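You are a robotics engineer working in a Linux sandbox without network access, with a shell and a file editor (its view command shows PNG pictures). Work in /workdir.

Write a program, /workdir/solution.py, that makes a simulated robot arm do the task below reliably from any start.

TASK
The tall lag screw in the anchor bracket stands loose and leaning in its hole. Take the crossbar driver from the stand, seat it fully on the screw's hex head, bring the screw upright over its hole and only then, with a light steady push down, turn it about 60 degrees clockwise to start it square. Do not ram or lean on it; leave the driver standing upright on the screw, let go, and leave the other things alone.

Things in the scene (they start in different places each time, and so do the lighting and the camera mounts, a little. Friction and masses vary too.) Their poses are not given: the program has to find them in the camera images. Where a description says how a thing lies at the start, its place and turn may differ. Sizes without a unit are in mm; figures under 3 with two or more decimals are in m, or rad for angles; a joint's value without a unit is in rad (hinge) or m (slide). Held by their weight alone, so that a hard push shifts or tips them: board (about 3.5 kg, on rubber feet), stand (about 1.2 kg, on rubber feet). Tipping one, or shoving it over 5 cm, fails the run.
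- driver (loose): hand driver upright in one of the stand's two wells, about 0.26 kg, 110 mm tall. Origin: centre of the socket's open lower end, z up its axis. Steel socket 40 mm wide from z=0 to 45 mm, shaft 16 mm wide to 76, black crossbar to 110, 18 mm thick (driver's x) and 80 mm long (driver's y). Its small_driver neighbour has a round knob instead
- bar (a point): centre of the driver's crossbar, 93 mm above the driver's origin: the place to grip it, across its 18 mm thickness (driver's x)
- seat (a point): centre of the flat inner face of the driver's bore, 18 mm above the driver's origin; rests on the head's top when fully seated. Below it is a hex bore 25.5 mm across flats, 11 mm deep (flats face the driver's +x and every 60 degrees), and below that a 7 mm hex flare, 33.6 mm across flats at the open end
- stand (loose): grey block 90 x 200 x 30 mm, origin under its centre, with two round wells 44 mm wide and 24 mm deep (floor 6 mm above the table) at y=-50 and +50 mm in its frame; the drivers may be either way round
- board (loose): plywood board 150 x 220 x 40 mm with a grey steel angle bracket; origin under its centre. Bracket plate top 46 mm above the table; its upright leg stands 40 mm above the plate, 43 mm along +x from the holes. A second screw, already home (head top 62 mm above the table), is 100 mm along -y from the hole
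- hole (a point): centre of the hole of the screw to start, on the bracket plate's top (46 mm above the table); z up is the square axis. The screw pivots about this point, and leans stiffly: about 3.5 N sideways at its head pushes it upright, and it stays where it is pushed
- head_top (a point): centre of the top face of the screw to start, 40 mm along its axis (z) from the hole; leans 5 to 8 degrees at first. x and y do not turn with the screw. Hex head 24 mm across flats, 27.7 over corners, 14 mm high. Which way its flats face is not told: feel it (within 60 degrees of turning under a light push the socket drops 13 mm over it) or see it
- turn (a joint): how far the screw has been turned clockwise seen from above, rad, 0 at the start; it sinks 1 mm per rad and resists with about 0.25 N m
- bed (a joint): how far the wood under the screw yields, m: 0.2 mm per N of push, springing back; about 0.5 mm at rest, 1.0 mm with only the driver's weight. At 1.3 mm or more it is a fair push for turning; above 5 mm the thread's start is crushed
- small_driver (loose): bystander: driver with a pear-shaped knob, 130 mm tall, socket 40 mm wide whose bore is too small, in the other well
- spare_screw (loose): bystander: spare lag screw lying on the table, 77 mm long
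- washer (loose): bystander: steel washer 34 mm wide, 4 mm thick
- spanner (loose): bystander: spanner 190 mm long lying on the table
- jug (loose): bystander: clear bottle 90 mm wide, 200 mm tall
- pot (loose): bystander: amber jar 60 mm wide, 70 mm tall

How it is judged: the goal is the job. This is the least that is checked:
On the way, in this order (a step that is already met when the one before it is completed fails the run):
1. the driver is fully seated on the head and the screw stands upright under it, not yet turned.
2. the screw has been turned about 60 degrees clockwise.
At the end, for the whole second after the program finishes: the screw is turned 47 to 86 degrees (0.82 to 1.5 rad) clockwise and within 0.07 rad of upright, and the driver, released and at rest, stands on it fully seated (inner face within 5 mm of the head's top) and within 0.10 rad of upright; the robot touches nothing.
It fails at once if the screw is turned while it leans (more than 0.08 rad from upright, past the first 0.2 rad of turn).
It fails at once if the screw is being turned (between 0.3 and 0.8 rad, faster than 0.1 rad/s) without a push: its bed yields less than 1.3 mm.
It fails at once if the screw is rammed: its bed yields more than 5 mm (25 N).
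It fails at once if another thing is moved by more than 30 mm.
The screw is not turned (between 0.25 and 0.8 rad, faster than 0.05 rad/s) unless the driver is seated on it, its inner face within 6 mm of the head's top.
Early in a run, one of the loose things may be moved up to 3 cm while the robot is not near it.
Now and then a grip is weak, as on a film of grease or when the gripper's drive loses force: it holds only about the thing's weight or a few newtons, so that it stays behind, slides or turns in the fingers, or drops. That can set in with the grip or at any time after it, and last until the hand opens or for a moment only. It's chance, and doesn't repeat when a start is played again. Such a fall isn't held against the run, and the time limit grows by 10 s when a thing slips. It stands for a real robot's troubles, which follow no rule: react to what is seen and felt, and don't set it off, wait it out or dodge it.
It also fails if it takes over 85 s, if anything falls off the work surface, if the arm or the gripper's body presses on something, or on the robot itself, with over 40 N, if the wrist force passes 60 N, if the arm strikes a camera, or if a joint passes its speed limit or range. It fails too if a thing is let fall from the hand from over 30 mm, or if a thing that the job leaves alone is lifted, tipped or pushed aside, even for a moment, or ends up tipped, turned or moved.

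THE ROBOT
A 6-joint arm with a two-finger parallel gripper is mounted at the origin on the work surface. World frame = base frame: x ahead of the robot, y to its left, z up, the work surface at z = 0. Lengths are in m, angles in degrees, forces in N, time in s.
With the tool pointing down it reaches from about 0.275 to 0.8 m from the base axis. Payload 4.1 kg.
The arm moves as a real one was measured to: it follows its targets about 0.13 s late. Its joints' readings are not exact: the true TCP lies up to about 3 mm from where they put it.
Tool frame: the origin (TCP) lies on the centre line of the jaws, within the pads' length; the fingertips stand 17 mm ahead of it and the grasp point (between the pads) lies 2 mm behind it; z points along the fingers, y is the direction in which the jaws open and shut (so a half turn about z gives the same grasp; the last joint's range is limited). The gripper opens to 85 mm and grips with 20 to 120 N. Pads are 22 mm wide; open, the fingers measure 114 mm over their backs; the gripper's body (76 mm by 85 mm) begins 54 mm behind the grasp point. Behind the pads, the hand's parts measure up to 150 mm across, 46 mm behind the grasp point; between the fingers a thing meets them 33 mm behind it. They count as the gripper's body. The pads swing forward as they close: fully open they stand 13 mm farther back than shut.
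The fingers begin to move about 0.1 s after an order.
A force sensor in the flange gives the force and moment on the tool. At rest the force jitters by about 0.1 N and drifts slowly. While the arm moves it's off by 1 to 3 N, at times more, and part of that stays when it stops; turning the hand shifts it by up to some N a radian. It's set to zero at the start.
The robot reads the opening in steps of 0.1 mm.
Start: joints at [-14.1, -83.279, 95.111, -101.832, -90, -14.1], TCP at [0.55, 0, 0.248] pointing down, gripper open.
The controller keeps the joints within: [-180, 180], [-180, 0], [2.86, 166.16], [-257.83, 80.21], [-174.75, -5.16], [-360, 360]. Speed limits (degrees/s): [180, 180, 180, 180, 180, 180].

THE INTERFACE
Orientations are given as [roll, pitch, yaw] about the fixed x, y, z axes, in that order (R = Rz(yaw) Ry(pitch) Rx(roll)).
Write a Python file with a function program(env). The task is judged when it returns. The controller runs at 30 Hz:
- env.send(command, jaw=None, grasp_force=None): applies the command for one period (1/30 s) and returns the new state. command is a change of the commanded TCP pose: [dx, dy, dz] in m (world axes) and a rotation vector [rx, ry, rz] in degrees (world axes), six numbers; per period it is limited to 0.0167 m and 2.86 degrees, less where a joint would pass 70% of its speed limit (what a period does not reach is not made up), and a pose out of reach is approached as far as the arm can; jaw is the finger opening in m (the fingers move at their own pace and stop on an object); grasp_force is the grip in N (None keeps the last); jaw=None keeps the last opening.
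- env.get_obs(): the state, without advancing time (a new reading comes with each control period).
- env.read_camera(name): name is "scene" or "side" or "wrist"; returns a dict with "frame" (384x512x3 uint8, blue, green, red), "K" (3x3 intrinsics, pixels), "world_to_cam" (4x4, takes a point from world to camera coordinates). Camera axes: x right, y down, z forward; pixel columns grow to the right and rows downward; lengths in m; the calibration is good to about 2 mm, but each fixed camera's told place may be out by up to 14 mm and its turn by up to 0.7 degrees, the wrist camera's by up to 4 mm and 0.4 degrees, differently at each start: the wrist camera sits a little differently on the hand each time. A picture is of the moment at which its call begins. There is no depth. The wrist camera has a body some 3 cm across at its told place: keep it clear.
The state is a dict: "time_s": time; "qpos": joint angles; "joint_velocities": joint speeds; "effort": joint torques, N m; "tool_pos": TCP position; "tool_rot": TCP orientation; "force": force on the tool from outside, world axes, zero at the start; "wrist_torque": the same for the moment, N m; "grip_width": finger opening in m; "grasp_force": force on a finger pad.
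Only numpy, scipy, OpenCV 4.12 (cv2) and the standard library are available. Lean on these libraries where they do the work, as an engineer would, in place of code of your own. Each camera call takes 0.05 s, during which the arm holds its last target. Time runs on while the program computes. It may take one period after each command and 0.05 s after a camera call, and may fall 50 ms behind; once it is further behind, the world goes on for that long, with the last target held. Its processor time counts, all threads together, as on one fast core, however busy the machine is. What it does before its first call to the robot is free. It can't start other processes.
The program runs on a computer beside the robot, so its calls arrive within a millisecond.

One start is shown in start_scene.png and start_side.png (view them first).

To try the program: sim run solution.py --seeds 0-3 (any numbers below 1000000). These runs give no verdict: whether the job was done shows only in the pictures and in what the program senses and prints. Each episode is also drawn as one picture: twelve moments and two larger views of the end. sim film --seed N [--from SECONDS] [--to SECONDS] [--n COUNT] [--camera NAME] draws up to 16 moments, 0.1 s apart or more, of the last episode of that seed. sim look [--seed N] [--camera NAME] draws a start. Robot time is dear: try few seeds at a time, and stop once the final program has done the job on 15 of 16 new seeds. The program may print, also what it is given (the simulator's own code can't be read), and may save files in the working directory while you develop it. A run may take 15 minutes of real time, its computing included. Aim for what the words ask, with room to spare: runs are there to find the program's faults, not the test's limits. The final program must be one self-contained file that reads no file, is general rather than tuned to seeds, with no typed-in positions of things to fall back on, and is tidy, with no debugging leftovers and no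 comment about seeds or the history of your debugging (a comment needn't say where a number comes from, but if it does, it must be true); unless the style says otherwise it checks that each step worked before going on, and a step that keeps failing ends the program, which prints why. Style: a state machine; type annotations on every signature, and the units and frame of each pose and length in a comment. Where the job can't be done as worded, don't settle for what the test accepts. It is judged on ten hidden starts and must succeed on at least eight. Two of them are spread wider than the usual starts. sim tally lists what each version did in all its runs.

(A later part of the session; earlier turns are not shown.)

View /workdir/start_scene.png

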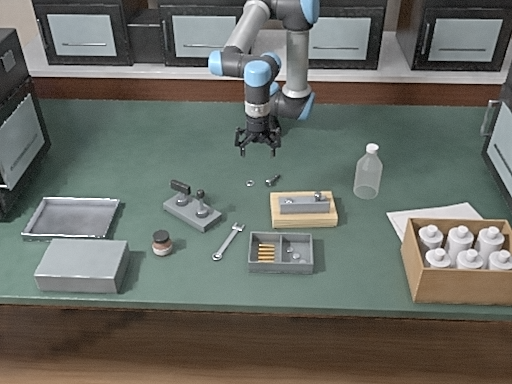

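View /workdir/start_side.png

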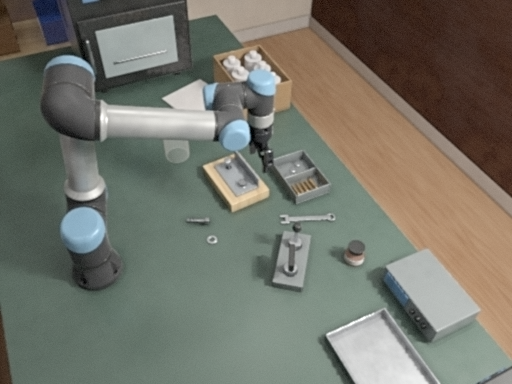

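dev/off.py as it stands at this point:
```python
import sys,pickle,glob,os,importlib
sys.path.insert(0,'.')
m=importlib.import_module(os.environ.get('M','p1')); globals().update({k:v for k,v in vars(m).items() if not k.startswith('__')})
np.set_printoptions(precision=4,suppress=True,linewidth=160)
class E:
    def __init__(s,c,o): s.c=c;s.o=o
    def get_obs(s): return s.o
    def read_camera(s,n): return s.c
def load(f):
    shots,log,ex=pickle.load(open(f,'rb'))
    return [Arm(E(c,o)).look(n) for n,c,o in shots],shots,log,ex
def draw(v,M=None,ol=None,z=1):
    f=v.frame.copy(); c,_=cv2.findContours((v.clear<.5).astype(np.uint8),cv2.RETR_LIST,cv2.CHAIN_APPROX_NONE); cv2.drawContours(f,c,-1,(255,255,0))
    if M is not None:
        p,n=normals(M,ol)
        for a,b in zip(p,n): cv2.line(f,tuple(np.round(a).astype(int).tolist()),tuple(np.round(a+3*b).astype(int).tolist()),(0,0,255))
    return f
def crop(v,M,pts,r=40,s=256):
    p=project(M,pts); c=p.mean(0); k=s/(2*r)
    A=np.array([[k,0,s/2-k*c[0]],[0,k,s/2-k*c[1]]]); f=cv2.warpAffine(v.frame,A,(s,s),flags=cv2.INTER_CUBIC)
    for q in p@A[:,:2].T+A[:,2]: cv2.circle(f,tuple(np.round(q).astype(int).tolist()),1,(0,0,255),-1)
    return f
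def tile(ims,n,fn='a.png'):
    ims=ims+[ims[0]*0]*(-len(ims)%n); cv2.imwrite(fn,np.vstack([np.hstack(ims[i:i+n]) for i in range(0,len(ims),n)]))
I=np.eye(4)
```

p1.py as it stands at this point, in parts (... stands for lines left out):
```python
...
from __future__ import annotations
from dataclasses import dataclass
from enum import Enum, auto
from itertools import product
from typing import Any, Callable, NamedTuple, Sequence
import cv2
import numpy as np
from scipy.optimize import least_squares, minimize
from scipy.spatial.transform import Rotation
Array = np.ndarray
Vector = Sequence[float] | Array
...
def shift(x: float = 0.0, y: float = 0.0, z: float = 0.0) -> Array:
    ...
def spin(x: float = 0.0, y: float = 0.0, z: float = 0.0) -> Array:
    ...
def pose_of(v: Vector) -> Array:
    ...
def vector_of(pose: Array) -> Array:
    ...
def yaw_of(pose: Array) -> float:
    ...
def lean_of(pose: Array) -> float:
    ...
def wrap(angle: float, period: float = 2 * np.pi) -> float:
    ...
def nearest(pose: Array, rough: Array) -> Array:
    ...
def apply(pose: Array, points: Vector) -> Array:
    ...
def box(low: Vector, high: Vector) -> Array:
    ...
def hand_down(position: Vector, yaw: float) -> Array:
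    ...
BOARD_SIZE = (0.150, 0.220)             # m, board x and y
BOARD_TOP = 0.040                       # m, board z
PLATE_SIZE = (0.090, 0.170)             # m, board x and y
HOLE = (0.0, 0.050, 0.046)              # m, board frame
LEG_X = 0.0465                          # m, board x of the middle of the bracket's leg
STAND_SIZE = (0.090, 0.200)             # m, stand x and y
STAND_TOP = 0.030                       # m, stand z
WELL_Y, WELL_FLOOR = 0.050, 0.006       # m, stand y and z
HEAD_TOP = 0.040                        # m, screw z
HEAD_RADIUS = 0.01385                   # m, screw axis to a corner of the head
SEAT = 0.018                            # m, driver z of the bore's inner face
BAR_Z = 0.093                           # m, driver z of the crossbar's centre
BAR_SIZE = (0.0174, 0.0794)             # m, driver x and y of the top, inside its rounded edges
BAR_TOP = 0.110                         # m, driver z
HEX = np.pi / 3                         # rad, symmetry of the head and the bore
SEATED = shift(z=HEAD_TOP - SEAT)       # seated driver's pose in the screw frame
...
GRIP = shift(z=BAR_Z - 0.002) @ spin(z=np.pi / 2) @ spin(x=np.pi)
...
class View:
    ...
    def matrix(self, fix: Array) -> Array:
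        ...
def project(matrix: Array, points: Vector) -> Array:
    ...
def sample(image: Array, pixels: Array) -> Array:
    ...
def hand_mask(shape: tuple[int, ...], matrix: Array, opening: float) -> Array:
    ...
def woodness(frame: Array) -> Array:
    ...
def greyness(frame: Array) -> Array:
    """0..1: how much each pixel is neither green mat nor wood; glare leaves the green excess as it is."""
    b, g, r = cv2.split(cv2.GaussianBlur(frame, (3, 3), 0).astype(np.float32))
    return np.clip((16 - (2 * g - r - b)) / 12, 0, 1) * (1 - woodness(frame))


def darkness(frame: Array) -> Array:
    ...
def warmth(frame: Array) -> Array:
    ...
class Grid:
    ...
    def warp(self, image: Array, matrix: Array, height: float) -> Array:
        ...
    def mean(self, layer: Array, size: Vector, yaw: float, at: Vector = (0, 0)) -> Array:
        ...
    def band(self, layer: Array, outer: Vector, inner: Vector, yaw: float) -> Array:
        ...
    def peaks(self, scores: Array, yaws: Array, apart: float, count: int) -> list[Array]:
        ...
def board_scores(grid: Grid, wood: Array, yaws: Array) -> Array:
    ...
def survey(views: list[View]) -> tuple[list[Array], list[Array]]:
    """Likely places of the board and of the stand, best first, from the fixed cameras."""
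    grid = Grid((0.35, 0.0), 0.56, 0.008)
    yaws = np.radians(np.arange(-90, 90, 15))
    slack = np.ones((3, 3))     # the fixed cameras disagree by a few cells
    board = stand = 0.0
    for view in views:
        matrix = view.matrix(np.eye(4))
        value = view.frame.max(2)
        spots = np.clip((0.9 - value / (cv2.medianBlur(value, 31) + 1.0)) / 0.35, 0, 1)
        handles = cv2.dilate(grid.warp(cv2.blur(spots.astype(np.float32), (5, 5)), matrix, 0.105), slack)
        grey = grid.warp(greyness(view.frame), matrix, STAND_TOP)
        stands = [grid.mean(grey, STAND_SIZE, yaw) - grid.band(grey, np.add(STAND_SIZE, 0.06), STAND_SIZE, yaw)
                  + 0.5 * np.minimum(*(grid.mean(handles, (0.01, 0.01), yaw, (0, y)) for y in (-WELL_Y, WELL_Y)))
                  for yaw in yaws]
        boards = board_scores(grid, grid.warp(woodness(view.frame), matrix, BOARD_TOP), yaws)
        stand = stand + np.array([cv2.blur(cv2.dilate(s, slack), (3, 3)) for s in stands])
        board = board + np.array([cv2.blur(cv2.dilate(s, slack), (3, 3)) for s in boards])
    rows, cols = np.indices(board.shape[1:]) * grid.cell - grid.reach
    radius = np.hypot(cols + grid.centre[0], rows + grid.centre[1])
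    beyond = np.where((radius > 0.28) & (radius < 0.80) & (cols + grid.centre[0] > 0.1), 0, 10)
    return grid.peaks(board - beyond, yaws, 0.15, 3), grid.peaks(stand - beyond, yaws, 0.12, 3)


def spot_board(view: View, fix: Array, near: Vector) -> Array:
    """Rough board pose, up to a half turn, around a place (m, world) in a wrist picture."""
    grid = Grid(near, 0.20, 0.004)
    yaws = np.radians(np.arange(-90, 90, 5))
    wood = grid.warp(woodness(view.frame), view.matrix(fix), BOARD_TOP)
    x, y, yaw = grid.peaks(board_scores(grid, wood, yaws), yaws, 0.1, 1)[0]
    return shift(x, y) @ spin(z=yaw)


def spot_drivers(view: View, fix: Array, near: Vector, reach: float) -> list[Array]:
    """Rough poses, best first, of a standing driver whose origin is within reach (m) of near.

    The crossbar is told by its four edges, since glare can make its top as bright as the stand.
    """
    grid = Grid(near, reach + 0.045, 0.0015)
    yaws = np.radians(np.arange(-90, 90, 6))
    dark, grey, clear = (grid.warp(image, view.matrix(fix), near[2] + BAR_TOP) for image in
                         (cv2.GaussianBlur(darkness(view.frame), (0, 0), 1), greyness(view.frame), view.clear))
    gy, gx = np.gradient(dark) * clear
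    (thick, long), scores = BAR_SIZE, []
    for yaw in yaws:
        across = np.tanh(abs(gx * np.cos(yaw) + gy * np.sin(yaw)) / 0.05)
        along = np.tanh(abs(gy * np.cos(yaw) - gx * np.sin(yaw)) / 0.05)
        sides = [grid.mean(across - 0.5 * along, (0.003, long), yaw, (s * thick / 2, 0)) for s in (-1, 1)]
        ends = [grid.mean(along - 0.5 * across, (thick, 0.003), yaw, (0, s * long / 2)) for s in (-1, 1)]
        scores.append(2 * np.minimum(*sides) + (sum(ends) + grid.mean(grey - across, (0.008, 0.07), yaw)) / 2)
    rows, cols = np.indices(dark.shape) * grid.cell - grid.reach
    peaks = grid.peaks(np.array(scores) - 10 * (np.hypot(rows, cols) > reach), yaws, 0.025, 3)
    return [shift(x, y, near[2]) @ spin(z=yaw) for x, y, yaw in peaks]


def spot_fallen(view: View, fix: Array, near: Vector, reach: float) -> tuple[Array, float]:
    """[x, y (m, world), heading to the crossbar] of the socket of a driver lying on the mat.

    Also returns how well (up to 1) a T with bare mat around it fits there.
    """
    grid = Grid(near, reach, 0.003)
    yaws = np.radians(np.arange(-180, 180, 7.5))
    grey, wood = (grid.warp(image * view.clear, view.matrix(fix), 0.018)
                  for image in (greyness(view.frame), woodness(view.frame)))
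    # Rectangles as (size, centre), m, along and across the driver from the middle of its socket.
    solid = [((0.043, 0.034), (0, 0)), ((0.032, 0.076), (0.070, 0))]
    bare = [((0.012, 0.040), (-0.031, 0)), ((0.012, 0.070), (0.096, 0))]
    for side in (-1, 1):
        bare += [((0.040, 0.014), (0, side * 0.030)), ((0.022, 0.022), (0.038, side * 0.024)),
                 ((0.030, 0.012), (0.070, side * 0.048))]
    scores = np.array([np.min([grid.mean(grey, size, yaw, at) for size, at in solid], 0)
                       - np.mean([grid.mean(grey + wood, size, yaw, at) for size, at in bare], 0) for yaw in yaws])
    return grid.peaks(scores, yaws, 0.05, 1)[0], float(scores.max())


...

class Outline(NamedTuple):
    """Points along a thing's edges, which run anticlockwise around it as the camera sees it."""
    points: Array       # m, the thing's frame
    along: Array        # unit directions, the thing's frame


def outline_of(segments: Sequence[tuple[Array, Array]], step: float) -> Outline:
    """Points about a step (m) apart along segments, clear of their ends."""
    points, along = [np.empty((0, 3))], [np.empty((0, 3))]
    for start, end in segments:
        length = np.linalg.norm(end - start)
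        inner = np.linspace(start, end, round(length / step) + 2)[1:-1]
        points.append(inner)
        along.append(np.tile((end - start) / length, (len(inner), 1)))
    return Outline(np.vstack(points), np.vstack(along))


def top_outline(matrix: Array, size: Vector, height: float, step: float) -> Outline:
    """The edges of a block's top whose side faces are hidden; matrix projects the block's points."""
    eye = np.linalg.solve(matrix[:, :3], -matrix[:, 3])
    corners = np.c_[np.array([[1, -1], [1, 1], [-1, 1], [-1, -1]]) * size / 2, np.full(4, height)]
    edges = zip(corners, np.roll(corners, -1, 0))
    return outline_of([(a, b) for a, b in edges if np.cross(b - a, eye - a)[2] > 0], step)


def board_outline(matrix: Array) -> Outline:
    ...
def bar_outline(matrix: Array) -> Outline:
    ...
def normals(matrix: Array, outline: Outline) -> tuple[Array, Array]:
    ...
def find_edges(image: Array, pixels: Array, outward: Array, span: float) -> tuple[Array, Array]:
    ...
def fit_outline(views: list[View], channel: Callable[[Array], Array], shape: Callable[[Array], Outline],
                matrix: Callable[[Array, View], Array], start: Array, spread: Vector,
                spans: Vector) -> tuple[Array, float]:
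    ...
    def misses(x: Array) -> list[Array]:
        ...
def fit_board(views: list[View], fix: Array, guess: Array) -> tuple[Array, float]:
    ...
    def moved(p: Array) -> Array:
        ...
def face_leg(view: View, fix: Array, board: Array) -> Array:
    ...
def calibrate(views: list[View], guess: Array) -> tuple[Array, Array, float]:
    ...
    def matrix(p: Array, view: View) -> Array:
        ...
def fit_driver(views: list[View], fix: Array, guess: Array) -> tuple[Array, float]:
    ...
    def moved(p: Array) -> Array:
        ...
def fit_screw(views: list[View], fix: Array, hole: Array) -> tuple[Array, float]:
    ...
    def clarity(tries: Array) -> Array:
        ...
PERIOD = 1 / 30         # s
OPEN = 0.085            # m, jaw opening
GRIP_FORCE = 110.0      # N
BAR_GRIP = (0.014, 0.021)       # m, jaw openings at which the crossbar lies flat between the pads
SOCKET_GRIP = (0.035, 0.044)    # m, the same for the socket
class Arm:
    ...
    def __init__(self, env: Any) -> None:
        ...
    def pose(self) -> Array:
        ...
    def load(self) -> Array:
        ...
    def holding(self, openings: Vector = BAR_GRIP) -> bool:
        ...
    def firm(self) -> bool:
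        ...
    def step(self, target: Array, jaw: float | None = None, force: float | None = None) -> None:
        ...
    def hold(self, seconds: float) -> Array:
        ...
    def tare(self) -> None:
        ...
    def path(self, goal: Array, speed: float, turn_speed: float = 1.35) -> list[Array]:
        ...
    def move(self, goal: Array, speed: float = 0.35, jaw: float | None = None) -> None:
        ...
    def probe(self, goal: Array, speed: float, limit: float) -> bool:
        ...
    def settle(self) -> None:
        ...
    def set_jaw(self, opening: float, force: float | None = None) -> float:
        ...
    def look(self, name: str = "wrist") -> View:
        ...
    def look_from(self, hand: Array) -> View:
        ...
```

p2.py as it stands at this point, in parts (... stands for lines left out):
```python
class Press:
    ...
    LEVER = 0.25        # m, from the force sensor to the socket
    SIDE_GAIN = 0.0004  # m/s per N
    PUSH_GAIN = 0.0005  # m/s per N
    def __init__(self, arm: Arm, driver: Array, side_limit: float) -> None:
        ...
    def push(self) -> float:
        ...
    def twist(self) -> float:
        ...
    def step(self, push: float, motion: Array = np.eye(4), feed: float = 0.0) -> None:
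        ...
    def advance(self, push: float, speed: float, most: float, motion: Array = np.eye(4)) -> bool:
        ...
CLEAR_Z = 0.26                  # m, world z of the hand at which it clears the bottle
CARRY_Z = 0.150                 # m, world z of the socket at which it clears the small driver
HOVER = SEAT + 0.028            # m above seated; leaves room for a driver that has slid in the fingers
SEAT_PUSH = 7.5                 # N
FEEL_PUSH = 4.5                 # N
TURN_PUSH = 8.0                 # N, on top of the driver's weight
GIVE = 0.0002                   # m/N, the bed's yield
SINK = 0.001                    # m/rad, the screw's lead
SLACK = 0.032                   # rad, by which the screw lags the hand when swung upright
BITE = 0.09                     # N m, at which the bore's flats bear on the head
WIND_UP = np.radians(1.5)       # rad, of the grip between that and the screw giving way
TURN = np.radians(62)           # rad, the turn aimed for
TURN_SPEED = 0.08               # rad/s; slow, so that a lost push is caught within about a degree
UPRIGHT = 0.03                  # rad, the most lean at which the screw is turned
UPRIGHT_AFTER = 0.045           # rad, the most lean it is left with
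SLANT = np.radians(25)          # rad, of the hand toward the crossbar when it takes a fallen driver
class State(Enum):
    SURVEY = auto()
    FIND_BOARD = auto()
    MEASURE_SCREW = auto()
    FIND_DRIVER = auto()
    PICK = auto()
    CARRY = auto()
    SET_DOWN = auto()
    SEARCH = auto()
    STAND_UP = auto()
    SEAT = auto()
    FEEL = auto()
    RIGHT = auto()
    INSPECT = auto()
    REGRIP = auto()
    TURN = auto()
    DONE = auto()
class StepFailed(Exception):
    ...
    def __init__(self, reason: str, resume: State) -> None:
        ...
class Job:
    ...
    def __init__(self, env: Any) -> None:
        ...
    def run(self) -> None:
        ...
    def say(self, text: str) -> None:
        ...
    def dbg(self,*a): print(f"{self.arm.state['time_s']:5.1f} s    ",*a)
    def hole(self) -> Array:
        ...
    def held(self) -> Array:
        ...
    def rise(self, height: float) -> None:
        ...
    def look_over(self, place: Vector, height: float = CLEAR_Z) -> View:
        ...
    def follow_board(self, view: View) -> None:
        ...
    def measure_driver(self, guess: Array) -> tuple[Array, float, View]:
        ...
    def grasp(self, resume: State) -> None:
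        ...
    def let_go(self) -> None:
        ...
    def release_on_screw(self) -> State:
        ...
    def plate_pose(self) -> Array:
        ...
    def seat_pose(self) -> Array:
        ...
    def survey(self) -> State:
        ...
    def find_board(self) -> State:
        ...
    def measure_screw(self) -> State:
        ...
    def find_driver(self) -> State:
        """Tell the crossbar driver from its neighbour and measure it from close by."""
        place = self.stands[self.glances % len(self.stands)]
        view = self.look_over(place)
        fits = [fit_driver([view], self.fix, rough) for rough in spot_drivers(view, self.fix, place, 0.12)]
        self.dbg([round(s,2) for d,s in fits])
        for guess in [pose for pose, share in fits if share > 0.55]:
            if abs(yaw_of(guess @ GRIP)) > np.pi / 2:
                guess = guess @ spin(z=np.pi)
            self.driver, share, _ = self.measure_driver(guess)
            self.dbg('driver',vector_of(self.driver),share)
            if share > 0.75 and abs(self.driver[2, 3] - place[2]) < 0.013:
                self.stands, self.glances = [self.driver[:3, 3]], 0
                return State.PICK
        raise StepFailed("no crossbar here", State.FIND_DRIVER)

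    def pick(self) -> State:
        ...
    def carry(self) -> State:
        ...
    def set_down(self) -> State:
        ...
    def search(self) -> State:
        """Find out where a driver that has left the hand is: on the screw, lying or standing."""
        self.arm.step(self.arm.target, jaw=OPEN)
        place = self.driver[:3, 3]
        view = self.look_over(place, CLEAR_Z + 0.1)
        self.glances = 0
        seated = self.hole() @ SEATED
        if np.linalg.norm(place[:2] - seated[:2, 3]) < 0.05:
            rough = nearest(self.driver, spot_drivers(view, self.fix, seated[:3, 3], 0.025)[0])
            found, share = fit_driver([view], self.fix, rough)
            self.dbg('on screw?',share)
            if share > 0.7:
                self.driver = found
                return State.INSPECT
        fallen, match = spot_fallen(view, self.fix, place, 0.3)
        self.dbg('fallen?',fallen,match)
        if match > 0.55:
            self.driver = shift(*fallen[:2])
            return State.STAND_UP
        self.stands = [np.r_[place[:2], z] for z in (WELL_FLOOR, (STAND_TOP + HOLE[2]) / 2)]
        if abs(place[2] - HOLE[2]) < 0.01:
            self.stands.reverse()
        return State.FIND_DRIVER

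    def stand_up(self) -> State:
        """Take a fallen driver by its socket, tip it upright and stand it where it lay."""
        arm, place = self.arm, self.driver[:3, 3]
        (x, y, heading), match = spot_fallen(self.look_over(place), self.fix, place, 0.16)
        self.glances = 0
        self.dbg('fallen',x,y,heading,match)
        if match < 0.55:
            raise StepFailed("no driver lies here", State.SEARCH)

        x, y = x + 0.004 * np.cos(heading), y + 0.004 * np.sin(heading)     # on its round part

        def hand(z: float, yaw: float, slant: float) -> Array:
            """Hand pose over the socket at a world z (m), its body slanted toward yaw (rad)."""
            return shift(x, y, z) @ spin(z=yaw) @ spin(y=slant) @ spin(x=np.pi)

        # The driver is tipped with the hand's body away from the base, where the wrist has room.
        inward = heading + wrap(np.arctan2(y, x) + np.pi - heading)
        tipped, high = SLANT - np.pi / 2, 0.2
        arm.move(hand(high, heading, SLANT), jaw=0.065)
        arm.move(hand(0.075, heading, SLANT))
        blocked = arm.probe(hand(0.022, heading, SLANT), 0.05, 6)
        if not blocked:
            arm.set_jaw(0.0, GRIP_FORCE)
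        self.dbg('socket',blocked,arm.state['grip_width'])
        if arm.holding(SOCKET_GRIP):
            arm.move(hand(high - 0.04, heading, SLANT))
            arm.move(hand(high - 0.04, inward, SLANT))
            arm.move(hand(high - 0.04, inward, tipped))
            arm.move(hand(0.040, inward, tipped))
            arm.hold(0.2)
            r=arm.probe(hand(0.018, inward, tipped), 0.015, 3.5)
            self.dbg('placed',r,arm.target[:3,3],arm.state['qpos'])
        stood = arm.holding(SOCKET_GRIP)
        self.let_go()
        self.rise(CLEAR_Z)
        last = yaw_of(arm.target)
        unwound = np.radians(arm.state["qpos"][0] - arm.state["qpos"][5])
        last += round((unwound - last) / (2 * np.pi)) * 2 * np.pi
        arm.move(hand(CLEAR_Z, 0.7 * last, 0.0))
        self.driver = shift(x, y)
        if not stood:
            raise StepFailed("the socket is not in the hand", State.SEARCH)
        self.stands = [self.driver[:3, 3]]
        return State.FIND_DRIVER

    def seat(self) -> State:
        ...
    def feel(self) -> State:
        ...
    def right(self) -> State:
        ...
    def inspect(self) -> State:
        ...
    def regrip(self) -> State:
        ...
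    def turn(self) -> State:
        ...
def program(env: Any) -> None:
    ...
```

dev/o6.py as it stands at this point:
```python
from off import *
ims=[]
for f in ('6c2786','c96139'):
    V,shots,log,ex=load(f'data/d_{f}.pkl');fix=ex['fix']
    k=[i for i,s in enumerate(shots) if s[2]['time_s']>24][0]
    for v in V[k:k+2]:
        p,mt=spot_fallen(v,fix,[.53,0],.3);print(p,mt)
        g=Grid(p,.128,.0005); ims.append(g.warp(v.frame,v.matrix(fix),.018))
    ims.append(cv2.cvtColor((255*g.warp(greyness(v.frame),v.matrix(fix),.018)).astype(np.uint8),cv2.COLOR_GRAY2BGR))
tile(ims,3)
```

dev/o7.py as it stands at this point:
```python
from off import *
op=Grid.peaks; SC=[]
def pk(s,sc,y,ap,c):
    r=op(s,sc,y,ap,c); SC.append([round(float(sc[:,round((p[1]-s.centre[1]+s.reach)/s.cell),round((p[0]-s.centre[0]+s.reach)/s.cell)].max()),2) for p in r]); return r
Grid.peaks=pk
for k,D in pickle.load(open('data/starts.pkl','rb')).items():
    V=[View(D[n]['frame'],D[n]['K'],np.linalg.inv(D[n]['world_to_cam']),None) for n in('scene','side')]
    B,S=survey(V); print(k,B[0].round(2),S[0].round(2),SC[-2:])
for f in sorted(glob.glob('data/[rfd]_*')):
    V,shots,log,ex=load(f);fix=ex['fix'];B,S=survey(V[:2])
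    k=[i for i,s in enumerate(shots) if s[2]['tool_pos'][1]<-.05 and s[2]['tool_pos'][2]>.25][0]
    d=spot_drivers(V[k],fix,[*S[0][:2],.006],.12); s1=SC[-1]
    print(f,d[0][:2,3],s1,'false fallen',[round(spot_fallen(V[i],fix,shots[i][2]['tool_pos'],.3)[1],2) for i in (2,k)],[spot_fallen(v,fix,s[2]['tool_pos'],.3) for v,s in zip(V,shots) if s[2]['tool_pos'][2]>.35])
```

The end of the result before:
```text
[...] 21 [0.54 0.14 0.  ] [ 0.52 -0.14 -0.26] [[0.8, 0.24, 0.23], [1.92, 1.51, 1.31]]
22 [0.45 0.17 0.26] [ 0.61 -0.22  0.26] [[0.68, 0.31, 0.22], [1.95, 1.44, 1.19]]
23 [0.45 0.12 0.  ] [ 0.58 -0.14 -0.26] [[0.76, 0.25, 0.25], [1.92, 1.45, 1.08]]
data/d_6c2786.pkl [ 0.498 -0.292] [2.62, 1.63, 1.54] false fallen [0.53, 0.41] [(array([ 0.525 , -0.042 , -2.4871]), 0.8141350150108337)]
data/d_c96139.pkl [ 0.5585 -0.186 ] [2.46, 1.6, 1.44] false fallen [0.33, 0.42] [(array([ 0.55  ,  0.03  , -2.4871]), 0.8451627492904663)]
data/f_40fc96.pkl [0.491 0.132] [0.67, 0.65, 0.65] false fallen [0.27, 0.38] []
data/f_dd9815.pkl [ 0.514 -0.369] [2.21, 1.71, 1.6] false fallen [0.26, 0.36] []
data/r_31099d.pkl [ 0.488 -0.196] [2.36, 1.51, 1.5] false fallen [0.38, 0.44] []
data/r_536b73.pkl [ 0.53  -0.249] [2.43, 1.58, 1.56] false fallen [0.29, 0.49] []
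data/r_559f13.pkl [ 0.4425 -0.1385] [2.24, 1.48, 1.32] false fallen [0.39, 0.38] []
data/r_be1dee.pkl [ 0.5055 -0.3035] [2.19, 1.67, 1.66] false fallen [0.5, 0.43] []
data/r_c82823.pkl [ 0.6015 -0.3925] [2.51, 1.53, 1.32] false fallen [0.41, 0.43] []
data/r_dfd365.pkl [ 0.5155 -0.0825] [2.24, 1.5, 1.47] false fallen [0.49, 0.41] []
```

```bash
cd /workdir; python3 - <<'E'
s=open('p1.py').read()
def rep(a,b,n=1):
    global s
    assert s.count(a)>=1,a
    s=s.replace(a,b)
rep('''    return np.clip((16 - (2 * g - r - b)) / 12, 0, 1) * (1 - woodness(frame))''','''    excess = 2 * g - r - b
    mat = np.median(np.r_[excess[(excess > 10) & (g > r)], 25])
    return np.clip((0.75 - excess / np.float32(mat)) / 0.45, 0, 1) * (1 - woodness(frame))''')
rep('''        grey = grid.warp(greyness(view.frame), matrix, STAND_TOP)
        stands = [grid.mean(grey, STAND_SIZE, yaw) - grid.band(grey, np.add(STAND_SIZE, 0.06), STAND_SIZE, yaw)''','''        grey = grid.warp(greyness(view.frame), matrix, STAND_TOP)
        wood = grid.warp(woodness(view.frame), matrix, BOARD_TOP)
        stands = [grid.mean(grey, STAND_SIZE, yaw) - grid.band(grey + wood, np.add(STAND_SIZE, 0.06), STAND_SIZE, yaw)''')
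rep("board_scores(grid, grid.warp(woodness(view.frame), matrix, BOARD_TOP), yaws)","board_scores(grid, wood, yaws)")
open('p1.py','w').write(s)
E
sed -i 's/match > 0.55/match > 0.62/;s/match < 0.55/match < 0.62/' p2.py; python3 dev/o7.py
```

```text
0 [0.39 0.24 0.79] [ 0.61 -0.31 -0.26] [[0.61, 0.25, 0.24], [2.08, 1.27, 1.06]]
1 [ 0.52  0.19 -0.26] [ 0.53 -0.14  0.  ] [[0.73, 0.22, 0.21], [1.93, 1.32, 1.2]]
2 [0.48 0.04 0.26] [ 0.47 -0.23 -0.52] [[0.62, 0.31, 0.25], [2.03, 1.32, 1.06]]
3 [ 0.55  0.16 -0.52] [ 0.58 -0.35  0.26] [[0.89, 0.24, 0.22], [2.0, 1.09, 1.03]]
4 [0.46 0.13 0.52] [ 0.55 -0.25 -0.26] [[0.56, 0.3, 0.21], [1.71, 1.16, 1.13]]
5 [ 0.47  0.27 -0.26] [ 0.53 -0.22 -0.26] [[0.86, 0.28, 0.23], [2.0, 1.46, 1.05]]
6 [ 0.53  0.12 -0.26] [ 0.63 -0.35 -0.26] [[0.73, 0.26, 0.22], [1.88, 1.15, 0.87]]
7 [0.42 0.13 0.26] [ 0.41 -0.18 -0.26] [[0.7, 0.31, 0.21], [2.03, 1.22, 1.12]]
8 [0.54 0.18 0.  ] [ 0.51 -0.26  0.26] [[0.5, 0.24, 0.21], [1.81, 0.99, 0.9]]
9 [ 0.5   0.26 -0.26] [ 0.5  -0.31  0.26] [[0.59, 0.25, 0.16], [2.19, 1.39, 1.05]]
10 [ 0.52  0.29 -0.52] [ 0.54 -0.22 -0.26] [[0.67, 0.26, 0.19], [1.8, 1.32, 1.23]]
11 [0.44 0.21 0.26] [ 0.53 -0.27 -0.79] [[0.58, 0.29, 0.24], [1.46, 1.23, 1.0]]
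12 [0.55 0.23 0.  ] [ 0.53 -0.14 -0.26] [[0.5, 0.25, 0.24], [1.44, 1.16, 0.74]]
13 [ 0.59  0.23 -1.05] [ 0.57 -0.14  0.  ] [[0.48, 0.23, 0.17], [1.97, 1.27, 0.78]]
14 [0.47 0.2  0.26] [ 0.49 -0.2   0.52] [[0.58, 0.28, 0.2], [2.02, 1.12, 0.95]]
15 [0.48 0.13 0.  ] [ 0.54 -0.29  0.26] [[0.76, 0.25, 0.22], [2.09, 1.14, 1.02]]
16 [0.51 0.19 0.26] [ 0.55 -0.16  0.26] [[0.62, 0.27, 0.2], [1.9, 1.27, 0.71]]
17 [ 0.5   0.12 -0.26] [ 0.47 -0.3   0.  ] [[0.72, 0.26, 0.2], [1.95, 1.42, 0.93]]
18 [ 0.49  0.1  -0.26] [ 0.57 -0.26 -0.52] [[0.82, 0.27, 0.23], [1.97, 1.14, 1.11]]
19 [ 0.47  0.24 -0.26] [ 0.39 -0.2  -0.79] [[0.63, 0.25, 0.23], [1.95, 1.29, 0.85]]
20 [ 0.48 -0.02 -0.26] [ 0.62 -0.29  0.  ] [[0.73, 0.24, 0.22], [1.97, 1.15, 0.82]]
21 [0.54 0.14 0.  ] [ 0.51 -0.14 -0.26] [[0.8, 0.24, 0.23], [1.87, 1.31, 0.86]]
22 [0.45 0.17 0.26] [ 0.61 -0.22  0.26] [[0.68, 0.31, 0.22], [1.81, 1.33, 1.22]]
23 [0.45 0.12 0.  ] [ 0.58 -0.14 -0.26] [[0.76, 0.25, 0.25], [1.82, 1.05, 1.01]]
data/d_6c2786.pkl [ 0.498 -0.292] [2.62, 1.63, 1.54] false fallen [0.54, 0.42] [(array([ 0.525 , -0.042 , -2.4871]), 0.7814429402351379)]
data/d_c96139.pkl [ 0.5585 -0.186 ] [2.46, 1.6, 1.44] false fallen [0.4, 0.45] [(array([ 0.55  ,  0.03  , -2.4871]), 0.8346386551856995)]
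data/f_40fc96.pkl [ 0.528 -0.091] [2.19, 1.56, 1.46] false fallen [0.21, 0.39] []
data/f_dd9815.pkl [ 0.514 -0.369] [2.21, 1.71, 1.6] false fallen [0.3, 0.36] []
data/r_31099d.pkl [ 0.488 -0.196] [2.36, 1.53, 1.5] false fallen [0.39, 0.43] []
data/r_536b73.pkl [ 0.5295 -0.249 ] [2.42, 1.59, 1.53] false fallen [0.31, 0.51] []
data/r_559f13.pkl [ 0.4425 -0.1385] [2.24, 1.48, 1.32] false fallen [0.42, 0.39] []
data/r_be1dee.pkl [ 0.5055 -0.3035] [2.19, 1.68, 1.66] false fallen [0.54, 0.44] []
data/r_c82823.pkl [ 0.6015 -0.3925] [2.51, 1.53, 1.32] false fallen [0.43, 0.44] []
data/r_dfd365.pkl [ 0.5155 -0.0825] [2.24, 1.5, 1.47] false fallen [0.49, 0.45] []
```

```bash
cd /workdir; sed -i 's/(radius < 0.80)/(radius < 0.84)/' p1.py; sed -i 's/if abs(yaw_of(guess @ GRIP)) > np.pi \/ 2:/if (guess @ GRIP)[:2, 0] @ guess[:2, 3] < 0:       # keep the camera on the far side/' p2.py; cat p1.py p2.py dev/rec.py dev/tail_fall.py > dev/run_fall.py;  sim run dev/run_fall.py --seeds 8,13,16 | grep -v refit | grep -vE "^ +[0-9.]+ s +[0-9]"
```

```text
seed 8: stopped at 95.01 s: out of time (95.01 s, 5.21 s of it while the program computed)
  peaks (forces smoothed over 0.04 s; joint_speed as a share of its limit): {'wrist_N': 10.03, 'joint_speed': 0.56}
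  printed:
      8.3 s     cal [ 0.5443  0.1998  0.0004  0.0019 -0.0009 -0.0019] [ 0.0019 -0.0016  0.0005  0.0001 -0.0023 -0.0008] 0.9906542056074766
      8.3 s  the screw leans 5.6 degrees
      8.3 s     [ 0.      0.      0.      0.0166 -0.0968  0.2449] 0.8822231888771057
     11.6 s     [1.0, 0.61, 0.28]
     14.9 s     driver [ 0.4983 -0.2928  0.0046  0.      0.      3.1323] 0.971830985915493
     17.0 s     grasp 0.016871999999999998 107.03320384025574 [-0.9556  0.4499  2.9528  0.1861  0.3551 -0.0063]
     17.5 s     weight 3.9508714618974063
    topple at [ 0.52  -0.045] 0.10505 -0.9035528379465145 1
     21.4 s  CARRY failed: toppled
     23.6 s     fallen? [ 0.526  -0.042  -2.4871] 0.7830352783203125
     25.2 s     fallen 0.525 -0.04300000000000004 -2.4870941840919194 0.7505534887313843
     31.5 s     socket False 0.037444
     37.3 s     placed True [ 0.5218 -0.0454  0.0262] [-15.1845 -34.1657  61.0118 -52.1857 -99.2436 175.6475]
     43.8 s     [1.0, 0.54, 0.82]
     47.0 s     driver [ 0.526  -0.0463  0.0003  0.      0.     -0.0851] 0.7605633802816901
     49.1 s     grasp 0.016724 107.080317735672 [-0.8508  0.0068  3.0047  0.0651  0.2507 -0.0005]
     49.6 s     weight 3.6437401261894085
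     50.0 s  PICK failed: the grip has gone weak
     56.7 s     fallen? [ 0.514  -0.0703 -1.7017] 0.4033089876174927
     58.3 s     [1.0, 0.72, 0.65]
     61.5 s     driver [ 0.5256 -0.0463  0.0004  0.      0.     -0.089 ] 0.6901408450704225
     66.2 s     driver [ 0.512  -0.1478 -0.0041  0.      0.      1.637 ] 0.0
     69.2 s     driver [ 0.5291  0.074   0.006   0.      0.     -1.5777] 0.29577464788732394
     69.2 s  FIND_DRIVER failed: no crossbar here
     71.1 s     [0.74, 0.97, 0.26]
     73.4 s     driver [ 0.5255 -0.0604  0.021   0.      0.     -0.0676] 0.352112676056338
     77.3 s     driver [ 0.6636 -0.0895 -0.0243  0.      0.     -2.304 ] 0.5641025641025641
     77.3 s  FIND_DRIVER failed: no crossbar here
     78.8 s     [1.0, 0.9, 0.33]
     83.0 s     driver [ 0.5256 -0.0463  0.0004  0.      0.     -0.0879] 0.704225352112676
     86.8 s     driver [ 0.6709 -0.1042 -0.0078  0.      0.     -2.3041] 0.5434782608695652
     86.8 s  FIND_DRIVER failed: no crossbar here
     88.5 s     [0.74, 0.62, 0.67]
     91.7 s     driver [ 0.5259 -0.046  -0.0012  0.      0.     -0.0901] 0.7746478873239436
    saved 6c2786
seed 13: ran (60.02 s, 4.55 s of it while the program computed)
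  peaks (forces smoothed over 0.04 s; joint_speed as a share of its limit): {'wrist_N': 4.8, 'joint_speed': 0.68}
  printed:
      8.5 s     cal [ 0.5544  0.2577  0.0007 -0.003   0.0005  0.5276] [-0.0013 -0.0008  0.0015 -0.0027 -0.0024 -0.0003] 0.9894736842105263
      8.5 s  the screw leans 5.8 degrees
      8.5 s     [ 0.      0.      0.     -0.0285 -0.0974 -0.0113] 0.7227125763893127
     11.4 s     [0.9, 0.57, 0.5]
     14.9 s     driver [ 0.5676 -0.0904  0.0059  0.      0.      2.9875] 0.9859154929577465
     17.1 s     grasp 0.016724 107.06652760505676 [-0.0158  0.3348  3.3154  0.0892  0.2892 -0.0087]
     17.6 s     weight 2.803607567076906
    topple at [0.55  0.065] 0.090725 0.9621449830378728 -1
     23.5 s  CARRY failed: toppled
     25.7 s     fallen? [0.556 0.062 2.618] 0.5578625202178955
     28.3 s     [0.62, 0.95, 0.41]
     30.5 s     driver [ 0.5886  0.1572  0.0248  0.      0.     -1.0471] 0.46153846153846156
     32.1 s     driver [ 0.6081  0.1434  0.004   0.      0.     -1.041 ] 0.7435897435897436
     32.1 s  FIND_DRIVER failed: no crossbar here
     33.6 s     [0.89, 0.26, 0.1]
     35.6 s     driver [ 0.5249  0.1169 -0.0226  0.      0.     -0.7449] 0.3076923076923077
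     35.6 s  FIND_DRIVER failed: no crossbar here
     38.1 s     [0.82, 0.95, 0.72]
     41.3 s     driver [ 0.5919  0.1587  0.0206  0.      0.     -1.0472] 0.46153846153846156
     43.0 s     driver [ 0.598   0.1539  0.0191  0.      0.     -1.0452] 0.5128205128205128
     45.5 s     driver [ 0.6872  0.037  -0.0012  0.      0.     -0.0028] 0.28205128205128205
     45.5 s  FIND_DRIVER failed: no crossbar here
     48.2 s     [0.76, 0.72, 0.46]
     50.4 s     driver [ 0.5505  0.1192  0.0264  0.      0.     -0.8231] 0.20512820512820512
     53.5 s     driver [0.5292 0.1305 0.0385 0.     0.     2.5376] 0.06521739130434782
     53.5 s  FIND_DRIVER failed: no crossbar here
     56.5 s     [0.35, 0.76, 0.1]
     58.7 s     driver [ 0.5865  0.1524  0.013   0.      0.     -1.0506] 0.41025641025641024
     58.7 s  FIND_DRIVER failed: no crossbar here
     58.7 s  giving up: FIND_DRIVER keeps failing
    saved 6f78a7
seed 16: ran (52.01 s, 4.21 s of it while the program computed)
  peaks (forces smoothed over 0.04 s; joint_speed as a share of its limit): {'wrist_N': 4.5, 'joint_speed': 0.66}
  printed:
      8.3 s     cal [0.4917 0.1701 0.0006 0.0004 0.0004 0.2556] [ 0.0008 -0.0019  0.001   0.0036  0.0002 -0.0001] 0.9885057471264368
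      8.3 s  the screw leans 6.6 degrees
      8.3 s     [ 0.      0.      0.     -0.035  -0.1103  0.7895] 0.7989646792411804
     10.9 s     [1.0, 0.41, 0.38]
     13.7 s     driver [ 0.5192 -0.1212  0.0052  0.      0.     -2.679 ] 0.9859154929577465
     15.7 s     grasp 0.016871999999999998 107.04601407051086 [-0.4875  0.4571  2.9936  0.1185  0.2194 -0.0092]
     16.2 s     weight 2.976178370024712
    topple at [0.395 0.   ] 0.089461 0.7094137043783961 -1
     21.1 s  CARRY failed: toppled
     23.1 s     fallen? [ 0.401  -0.015   2.2253] 0.5578009486198425
     24.7 s     [1.0, 0.46, 0.54]
     26.9 s     driver [ 0.5032 -0.0775  0.0057  0.      0.     -1.1973] 0.041666666666666664
     26.9 s  FIND_DRIVER failed: no crossbar here
     28.6 s     [0.78, 0.48, 0.37]
     30.9 s     driver [ 0.4411 -0.0219  0.0388  0.      0.     -2.6499] 0.17073170731707318
     30.9 s  FIND_DRIVER failed: no crossbar here
     33.0 s     [0.41, 0.85, 0.63]
     36.0 s     driver [ 0.4784 -0.0617  0.0056  0.      0.     -1.3465] 0.3333333333333333
     37.9 s     driver [ 0.3767  0.0528  0.0257  0.      0.     -0.8366] 0.28169014084507044
     37.9 s  FIND_DRIVER failed: no crossbar here
     39.8 s     [0.46, 1.0, 0.77]
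     41.9 s     driver [ 0.4879 -0.0777  0.0347  0.      0.     -2.1056] 0.0
     45.0 s     driver [0.4072 0.0581 0.0356 0.     0.     2.1861] 0.05555555555555555
     45.0 s  FIND_DRIVER failed: no crossbar here
     48.3 s     [0.35, 0.9, 0.43]
     50.7 s     driver [ 0.494  -0.0546  0.0039  0.      0.     -1.3232] 0.5128205128205128
     50.7 s  FIND_DRIVER failed: no crossbar here
     50.7 s  giving up: FIND_DRIVER keeps failing
    saved 9781ee
seed 8 drawn, picture: /workdir/pics/film_41_8.png
seed 13 drawn, picture: /workdir/pics/film_41_13.png
seed 16 drawn, picture: /workdir/pics/film_41_16.png
3 run
```

```bash
cd /workdir; cat > dev/o8.py <<'E'
from off import *
ims=[]
for f in ('6f78a7','9781ee'):
    V,shots,log,ex=load(f'data/d_{f}.pkl');fix=ex['fix']
    k=[i for i,s in enumerate(shots) if s[2]['tool_pos'][2]>.35][0]
    v=V[k];p,mt=spot_fallen(v,fix,shots[k][2]['tool_pos'],.3);print(p,mt)
    g=Grid(p,.128,.0005); ims.append(draw(v)[:,64:448].repeat(2,0).repeat(2,1)[128:640,128:640]);ims.append(g.warp(v.frame,v.matrix(fix),.018))
    ims.append(cv2.cvtColor((255*g.warp(greyness(v.frame),v.matrix(fix),.018)).astype(np.uint8),cv2.COLOR_GRAY2BGR))
V,shots,log,ex=load(f'data/d_6c2786.pkl');fix=ex['fix']
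k=[i for i,s in enumerate(shots) if s[2]['time_s']>61.3][0]
d=pose_of([.5256,-.0463,0,0,0,-.089]);d,sh=fit_driver(V[k-1:k+1],fix,d);print(sh)
for v in V[k-2:k+1]:
    M=v.matrix(fix)@d;ims.append(crop(v,M,bar_outline(M).points[::3],100,512))
tile(ims,3)
E
python3 dev/o8.py; sim film --seed 8 --from 28 --to 43 --n 16 --camera scene
```

View /workdir/a.png

```text
[0.5552 0.0619 2.618 ] 0.5578960180282593
[ 0.403  -0.015   2.3562] 0.5619459748268127
0.6901408450704225
picture: /workdir/pics/part_0_8.png
```

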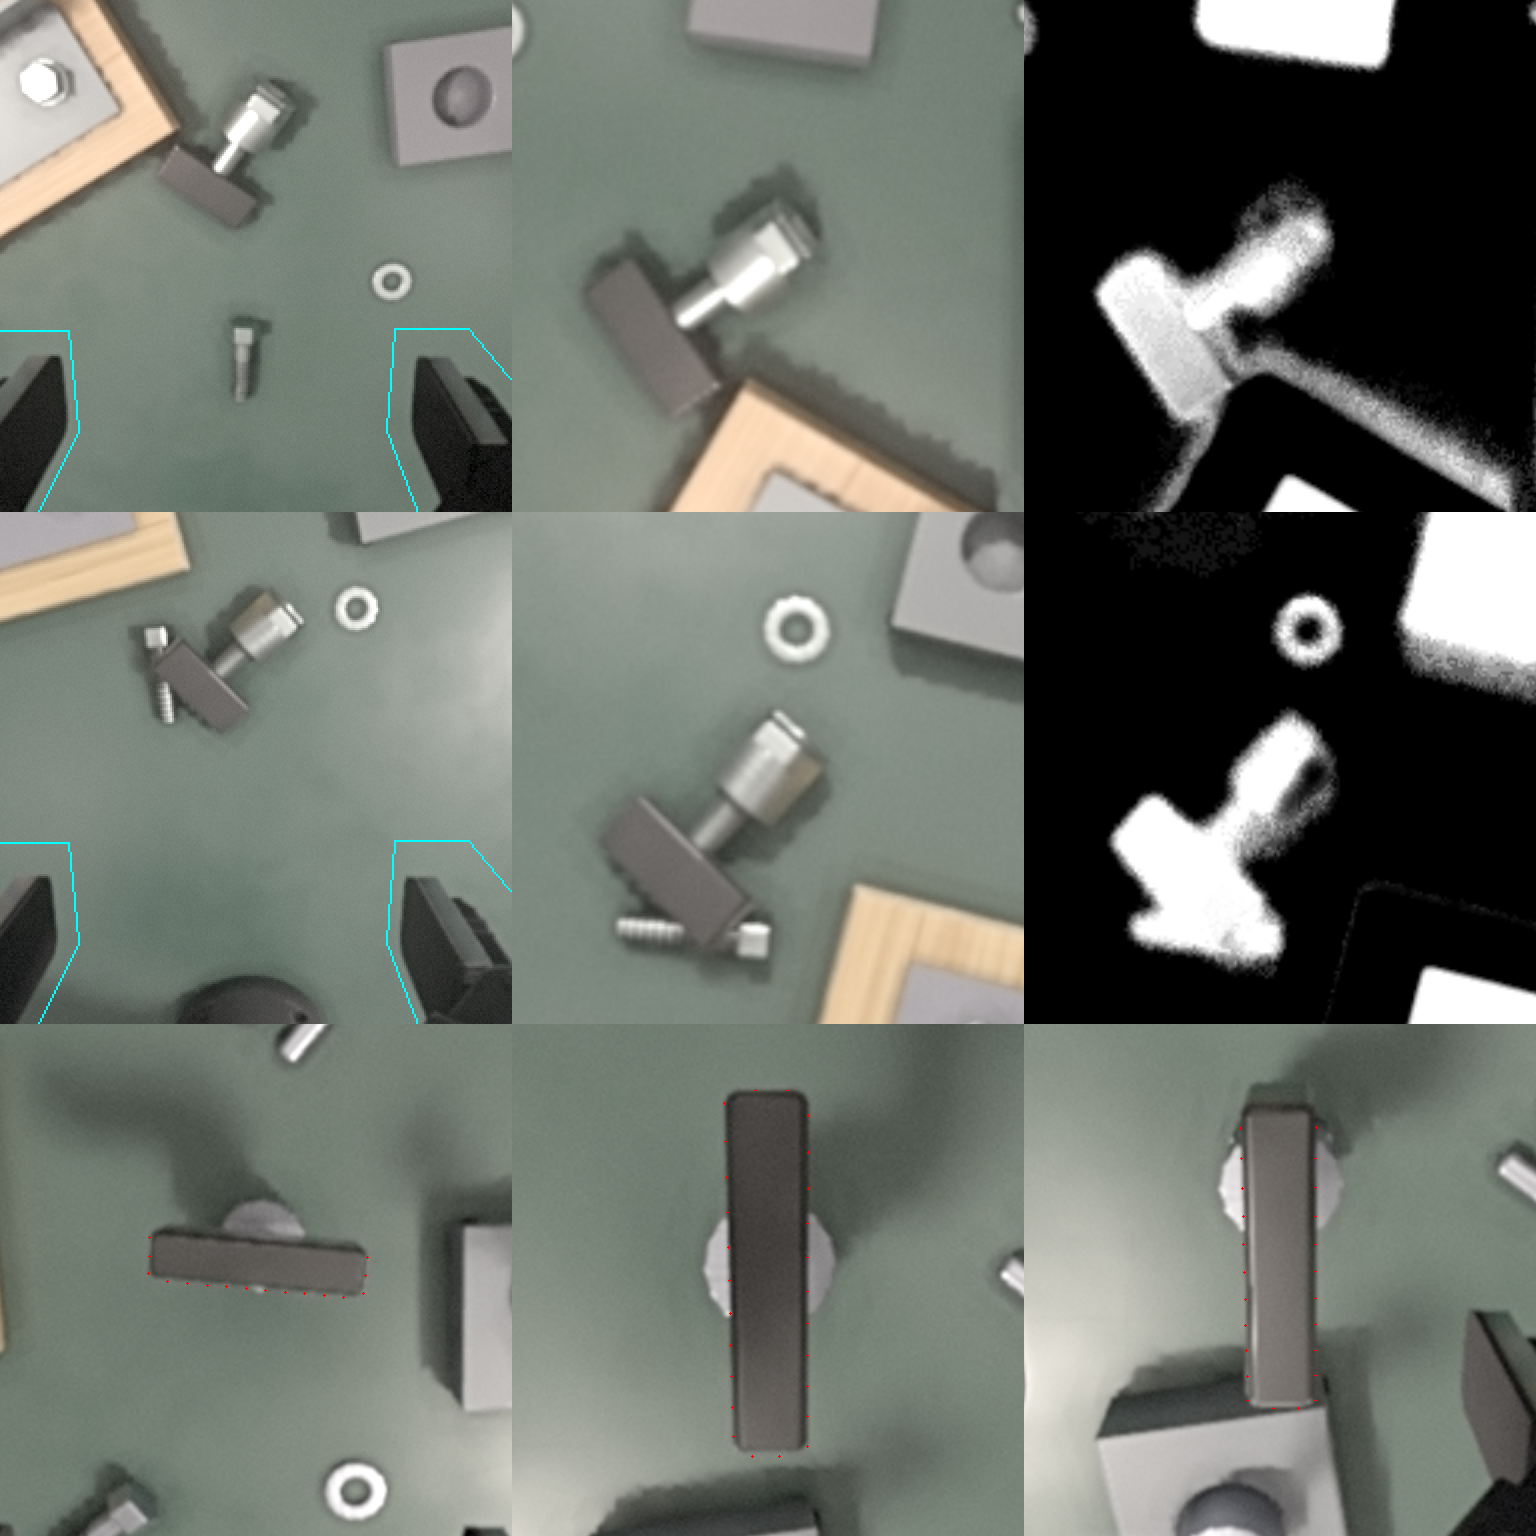

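```bash
cd /workdir; python3 - <<'E'
s=open('p1.py').read()
def rep(a,b,n=1):
    global s
    assert s.count(a)>=1,a
    s=s.replace(a,b)
rep("solid = [((0.043, 0.034), (0, 0)), ((0.032, 0.076), (0.070, 0))]","solid = [((0.040, 0.016), (0, 0)), ((0.030, 0.010), (0.038, 0)), ((0.030, 0.074), (0.070, 0))]")
rep("# Rectangles as (size, centre), m, along and across the driver from the middle of its socket.","# Rectangles as (size, centre), m, along and across the driver from the middle of its socket.\n    # Only a strip of the socket counts as solid, since its flanks mirror the mat.")
rep("round(length / step) + 2)","max(round(length / step), fewest) + 2)")
rep("def outline_of(segments: Sequence[tuple[Array, Array]], step: float)","def outline_of(segments: Sequence[tuple[Array, Array]], step: float, fewest: int = 1)")
rep('"""Points about a step (m) apart along segments, clear of their ends."""','"""Points about a step (m) apart along segments, clear of their ends; at least `fewest` on each."""')
rep("> 0], step)","> 0], step, 14)")
rep("reach: float) -> list[Array]:\n    \"\"\"Rough poses, best first, of a standing driver whose origin is within reach (m) of near.","reach: float) -> tuple[list[Array], float]:\n    \"\"\"Rough poses, best first, of a standing driver within reach (m) of near, and the best's score.")
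rep('''    peaks = grid.peaks(np.array(scores) - 10 * (np.hypot(rows, cols) > reach), yaws, 0.025, 3)
    return [shift(x, y, near[2]) @ spin(z=yaw) for x, y, yaw in peaks]''','''    within = np.array(scores) - 10 * (np.hypot(rows, cols) > reach)
    return [shift(x, y, near[2]) @ spin(z=yaw) for x, y, yaw in grid.peaks(within, yaws, 0.025, 3)], float(within.max())''')
open('p1.py','w').write(s)
E
cat > dev/o9.py <<'E'
from off import *
R=[]
for f in sorted(glob.glob('data/[rfd]_*')):
    V,shots,log,ex=load(f);fix=ex['fix']
    H=[Arm(E(c,o)).pose() for n,c,o in shots]; out=[]
    for i in range(6,len(V)-1):
        D=np.linalg.inv(H[i+1])@H[i]
        if -.062<D[0,3]<-.05 and abs(D[2,3])<.001 and abs(D[1,3])<.002:
            g=H[i+1]@shift(0,.004,.064)@np.linalg.inv(GRIP)
            r,sc=spot_drivers(V[i],fix,g[:3,3],.035); d,sh=fit_driver(V[i:i+2],fix,nearest(g,r[0]))
            out.append(f'{shots[i][2]["time_s"]:.0f}s:{sc:.2f}/{sh:.2f}/{d[2,3]*1000:.0f}')
    print(f,*out)
    k=[i for i,s in enumerate(shots) if s[2]['tool_pos'][1]<-.05 and s[2]['tool_pos'][2]>.25][0]
    print('    fallen',[round(spot_fallen(V[i],fix,shots[i][2]['tool_pos'],.3)[1],2) for i in (2,k)],[round(spot_fallen(v,fix,s[2]['tool_pos'],.3)[1],2) for v,s in zip(V,shots) if s[2]['tool_pos'][2]>.35])
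E
python3 dev/o9.py
```

View /workdir/pics/part_0_8.png

```text
data/d_6c2786.pkl 14s:2.65/0.97/5 46s:2.50/0.76/1 61s:2.48/0.69/1 65s:1.16/0.00/-4 68s:1.31/0.07/6 73s:1.55/0.31/40 76s:1.28/0.40/-3 82s:2.52/0.69/1 86s:1.69/0.52/-4 91s:1.53/0.67/9
    fallen [0.6, 0.44] [0.79, 0.42]
data/d_6f78a7.pkl 14s:2.12/0.96/6 30s:1.46/0.39/11 31s:1.60/0.46/18 35s:1.31/0.35/38 40s:1.44/0.43/10 42s:1.55/0.41/20 45s:1.10/0.38/3 50s:1.27/0.41/35 53s:1.48/0.05/38 58s:1.55/0.37/14
    fallen [0.57, 0.44] [0.68]
data/d_9781ee.pkl 13s:2.19/0.99/5 26s:1.27/0.41/3 30s:1.12/0.11/42 35s:1.19/0.00/16 37s:1.42/0.22/40 41s:1.12/0.09/31 44s:1.41/0.22/38 50s:1.33/0.43/4
    fallen [0.41, 0.44] [0.75]
data/d_c96139.pkl 15s:2.52/0.96/3 29s:1.62/0.54/3 36s:1.42/0.28/2 42s:1.59/0.15/2 45s:1.38/0.49/-19 52s:1.30/0.50/-12 57s:1.66/0.31/-8 59s:1.41/0.48/-17 65s:1.60/0.18/2 68s:1.35/0.49/-19
    fallen [0.55, 0.45] [0.84]
data/f_40fc96.pkl 14s:2.16/0.81/4 30s:2.35/0.98/65 37s:2.48/0.98/65 60s:2.13/0.98/64
    fallen [0.26, 0.43] []
data/f_dd9815.pkl 15s:2.00/0.85/3 33s:1.91/0.96/66 56s:2.13/0.92/66
    fallen [0.37, 0.4] []
data/r_31099d.pkl 12s:2.26/0.96/4 25s:2.10/0.94/65 47s:1.99/0.97/64
    fallen [0.37, 0.42] []
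data/r_536b73.pkl 14s:2.32/0.98/4 29s:2.28/0.99/64 51s:2.18/1.00/64
    fallen [0.36, 0.51] []
data/r_559f13.pkl 13s:2.39/0.96/4 27s:2.14/0.99/64 48s:2.08/0.91/65
    fallen [0.46, 0.44] []
data/r_be1dee.pkl 14s:2.37/0.96/5 29s:2.32/0.97/65 40s:2.36/0.98/64 48s:2.42/0.98/64 56s:2.37/0.97/64 64s:2.35/0.97/64 72s:2.45/0.97/64 80s:2.38/0.95/64
    fallen [0.57, 0.45] []
data/r_c82823.pkl 15s:2.21/0.99/5 29s:2.29/0.98/67 52s:1.98/0.85/64 57s:2.11/0.86/65 63s:2.03/0.85/66
    fallen [0.45, 0.48] []
data/r_dfd365.pkl 14s:2.51/0.96/4 28s:2.10/0.93/66 39s:1.82/0.96/64 47s:1.83/0.96/64 55s:1.89/0.95/64 64s:1.89/0.95/64 72s:1.88/0.96/64 80s:1.82/0.91/64 87s:1.91/0.93/64
    fallen [0.53, 0.44] []
```

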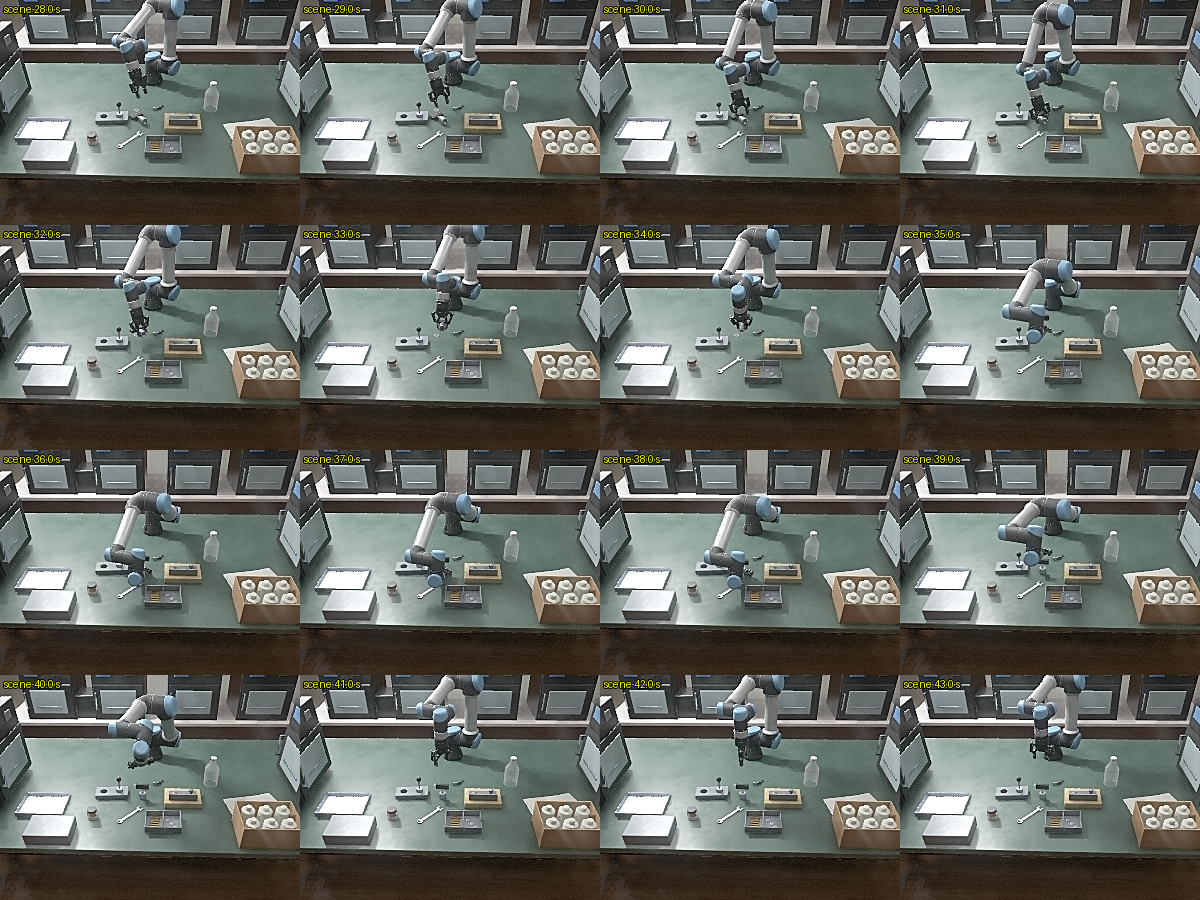

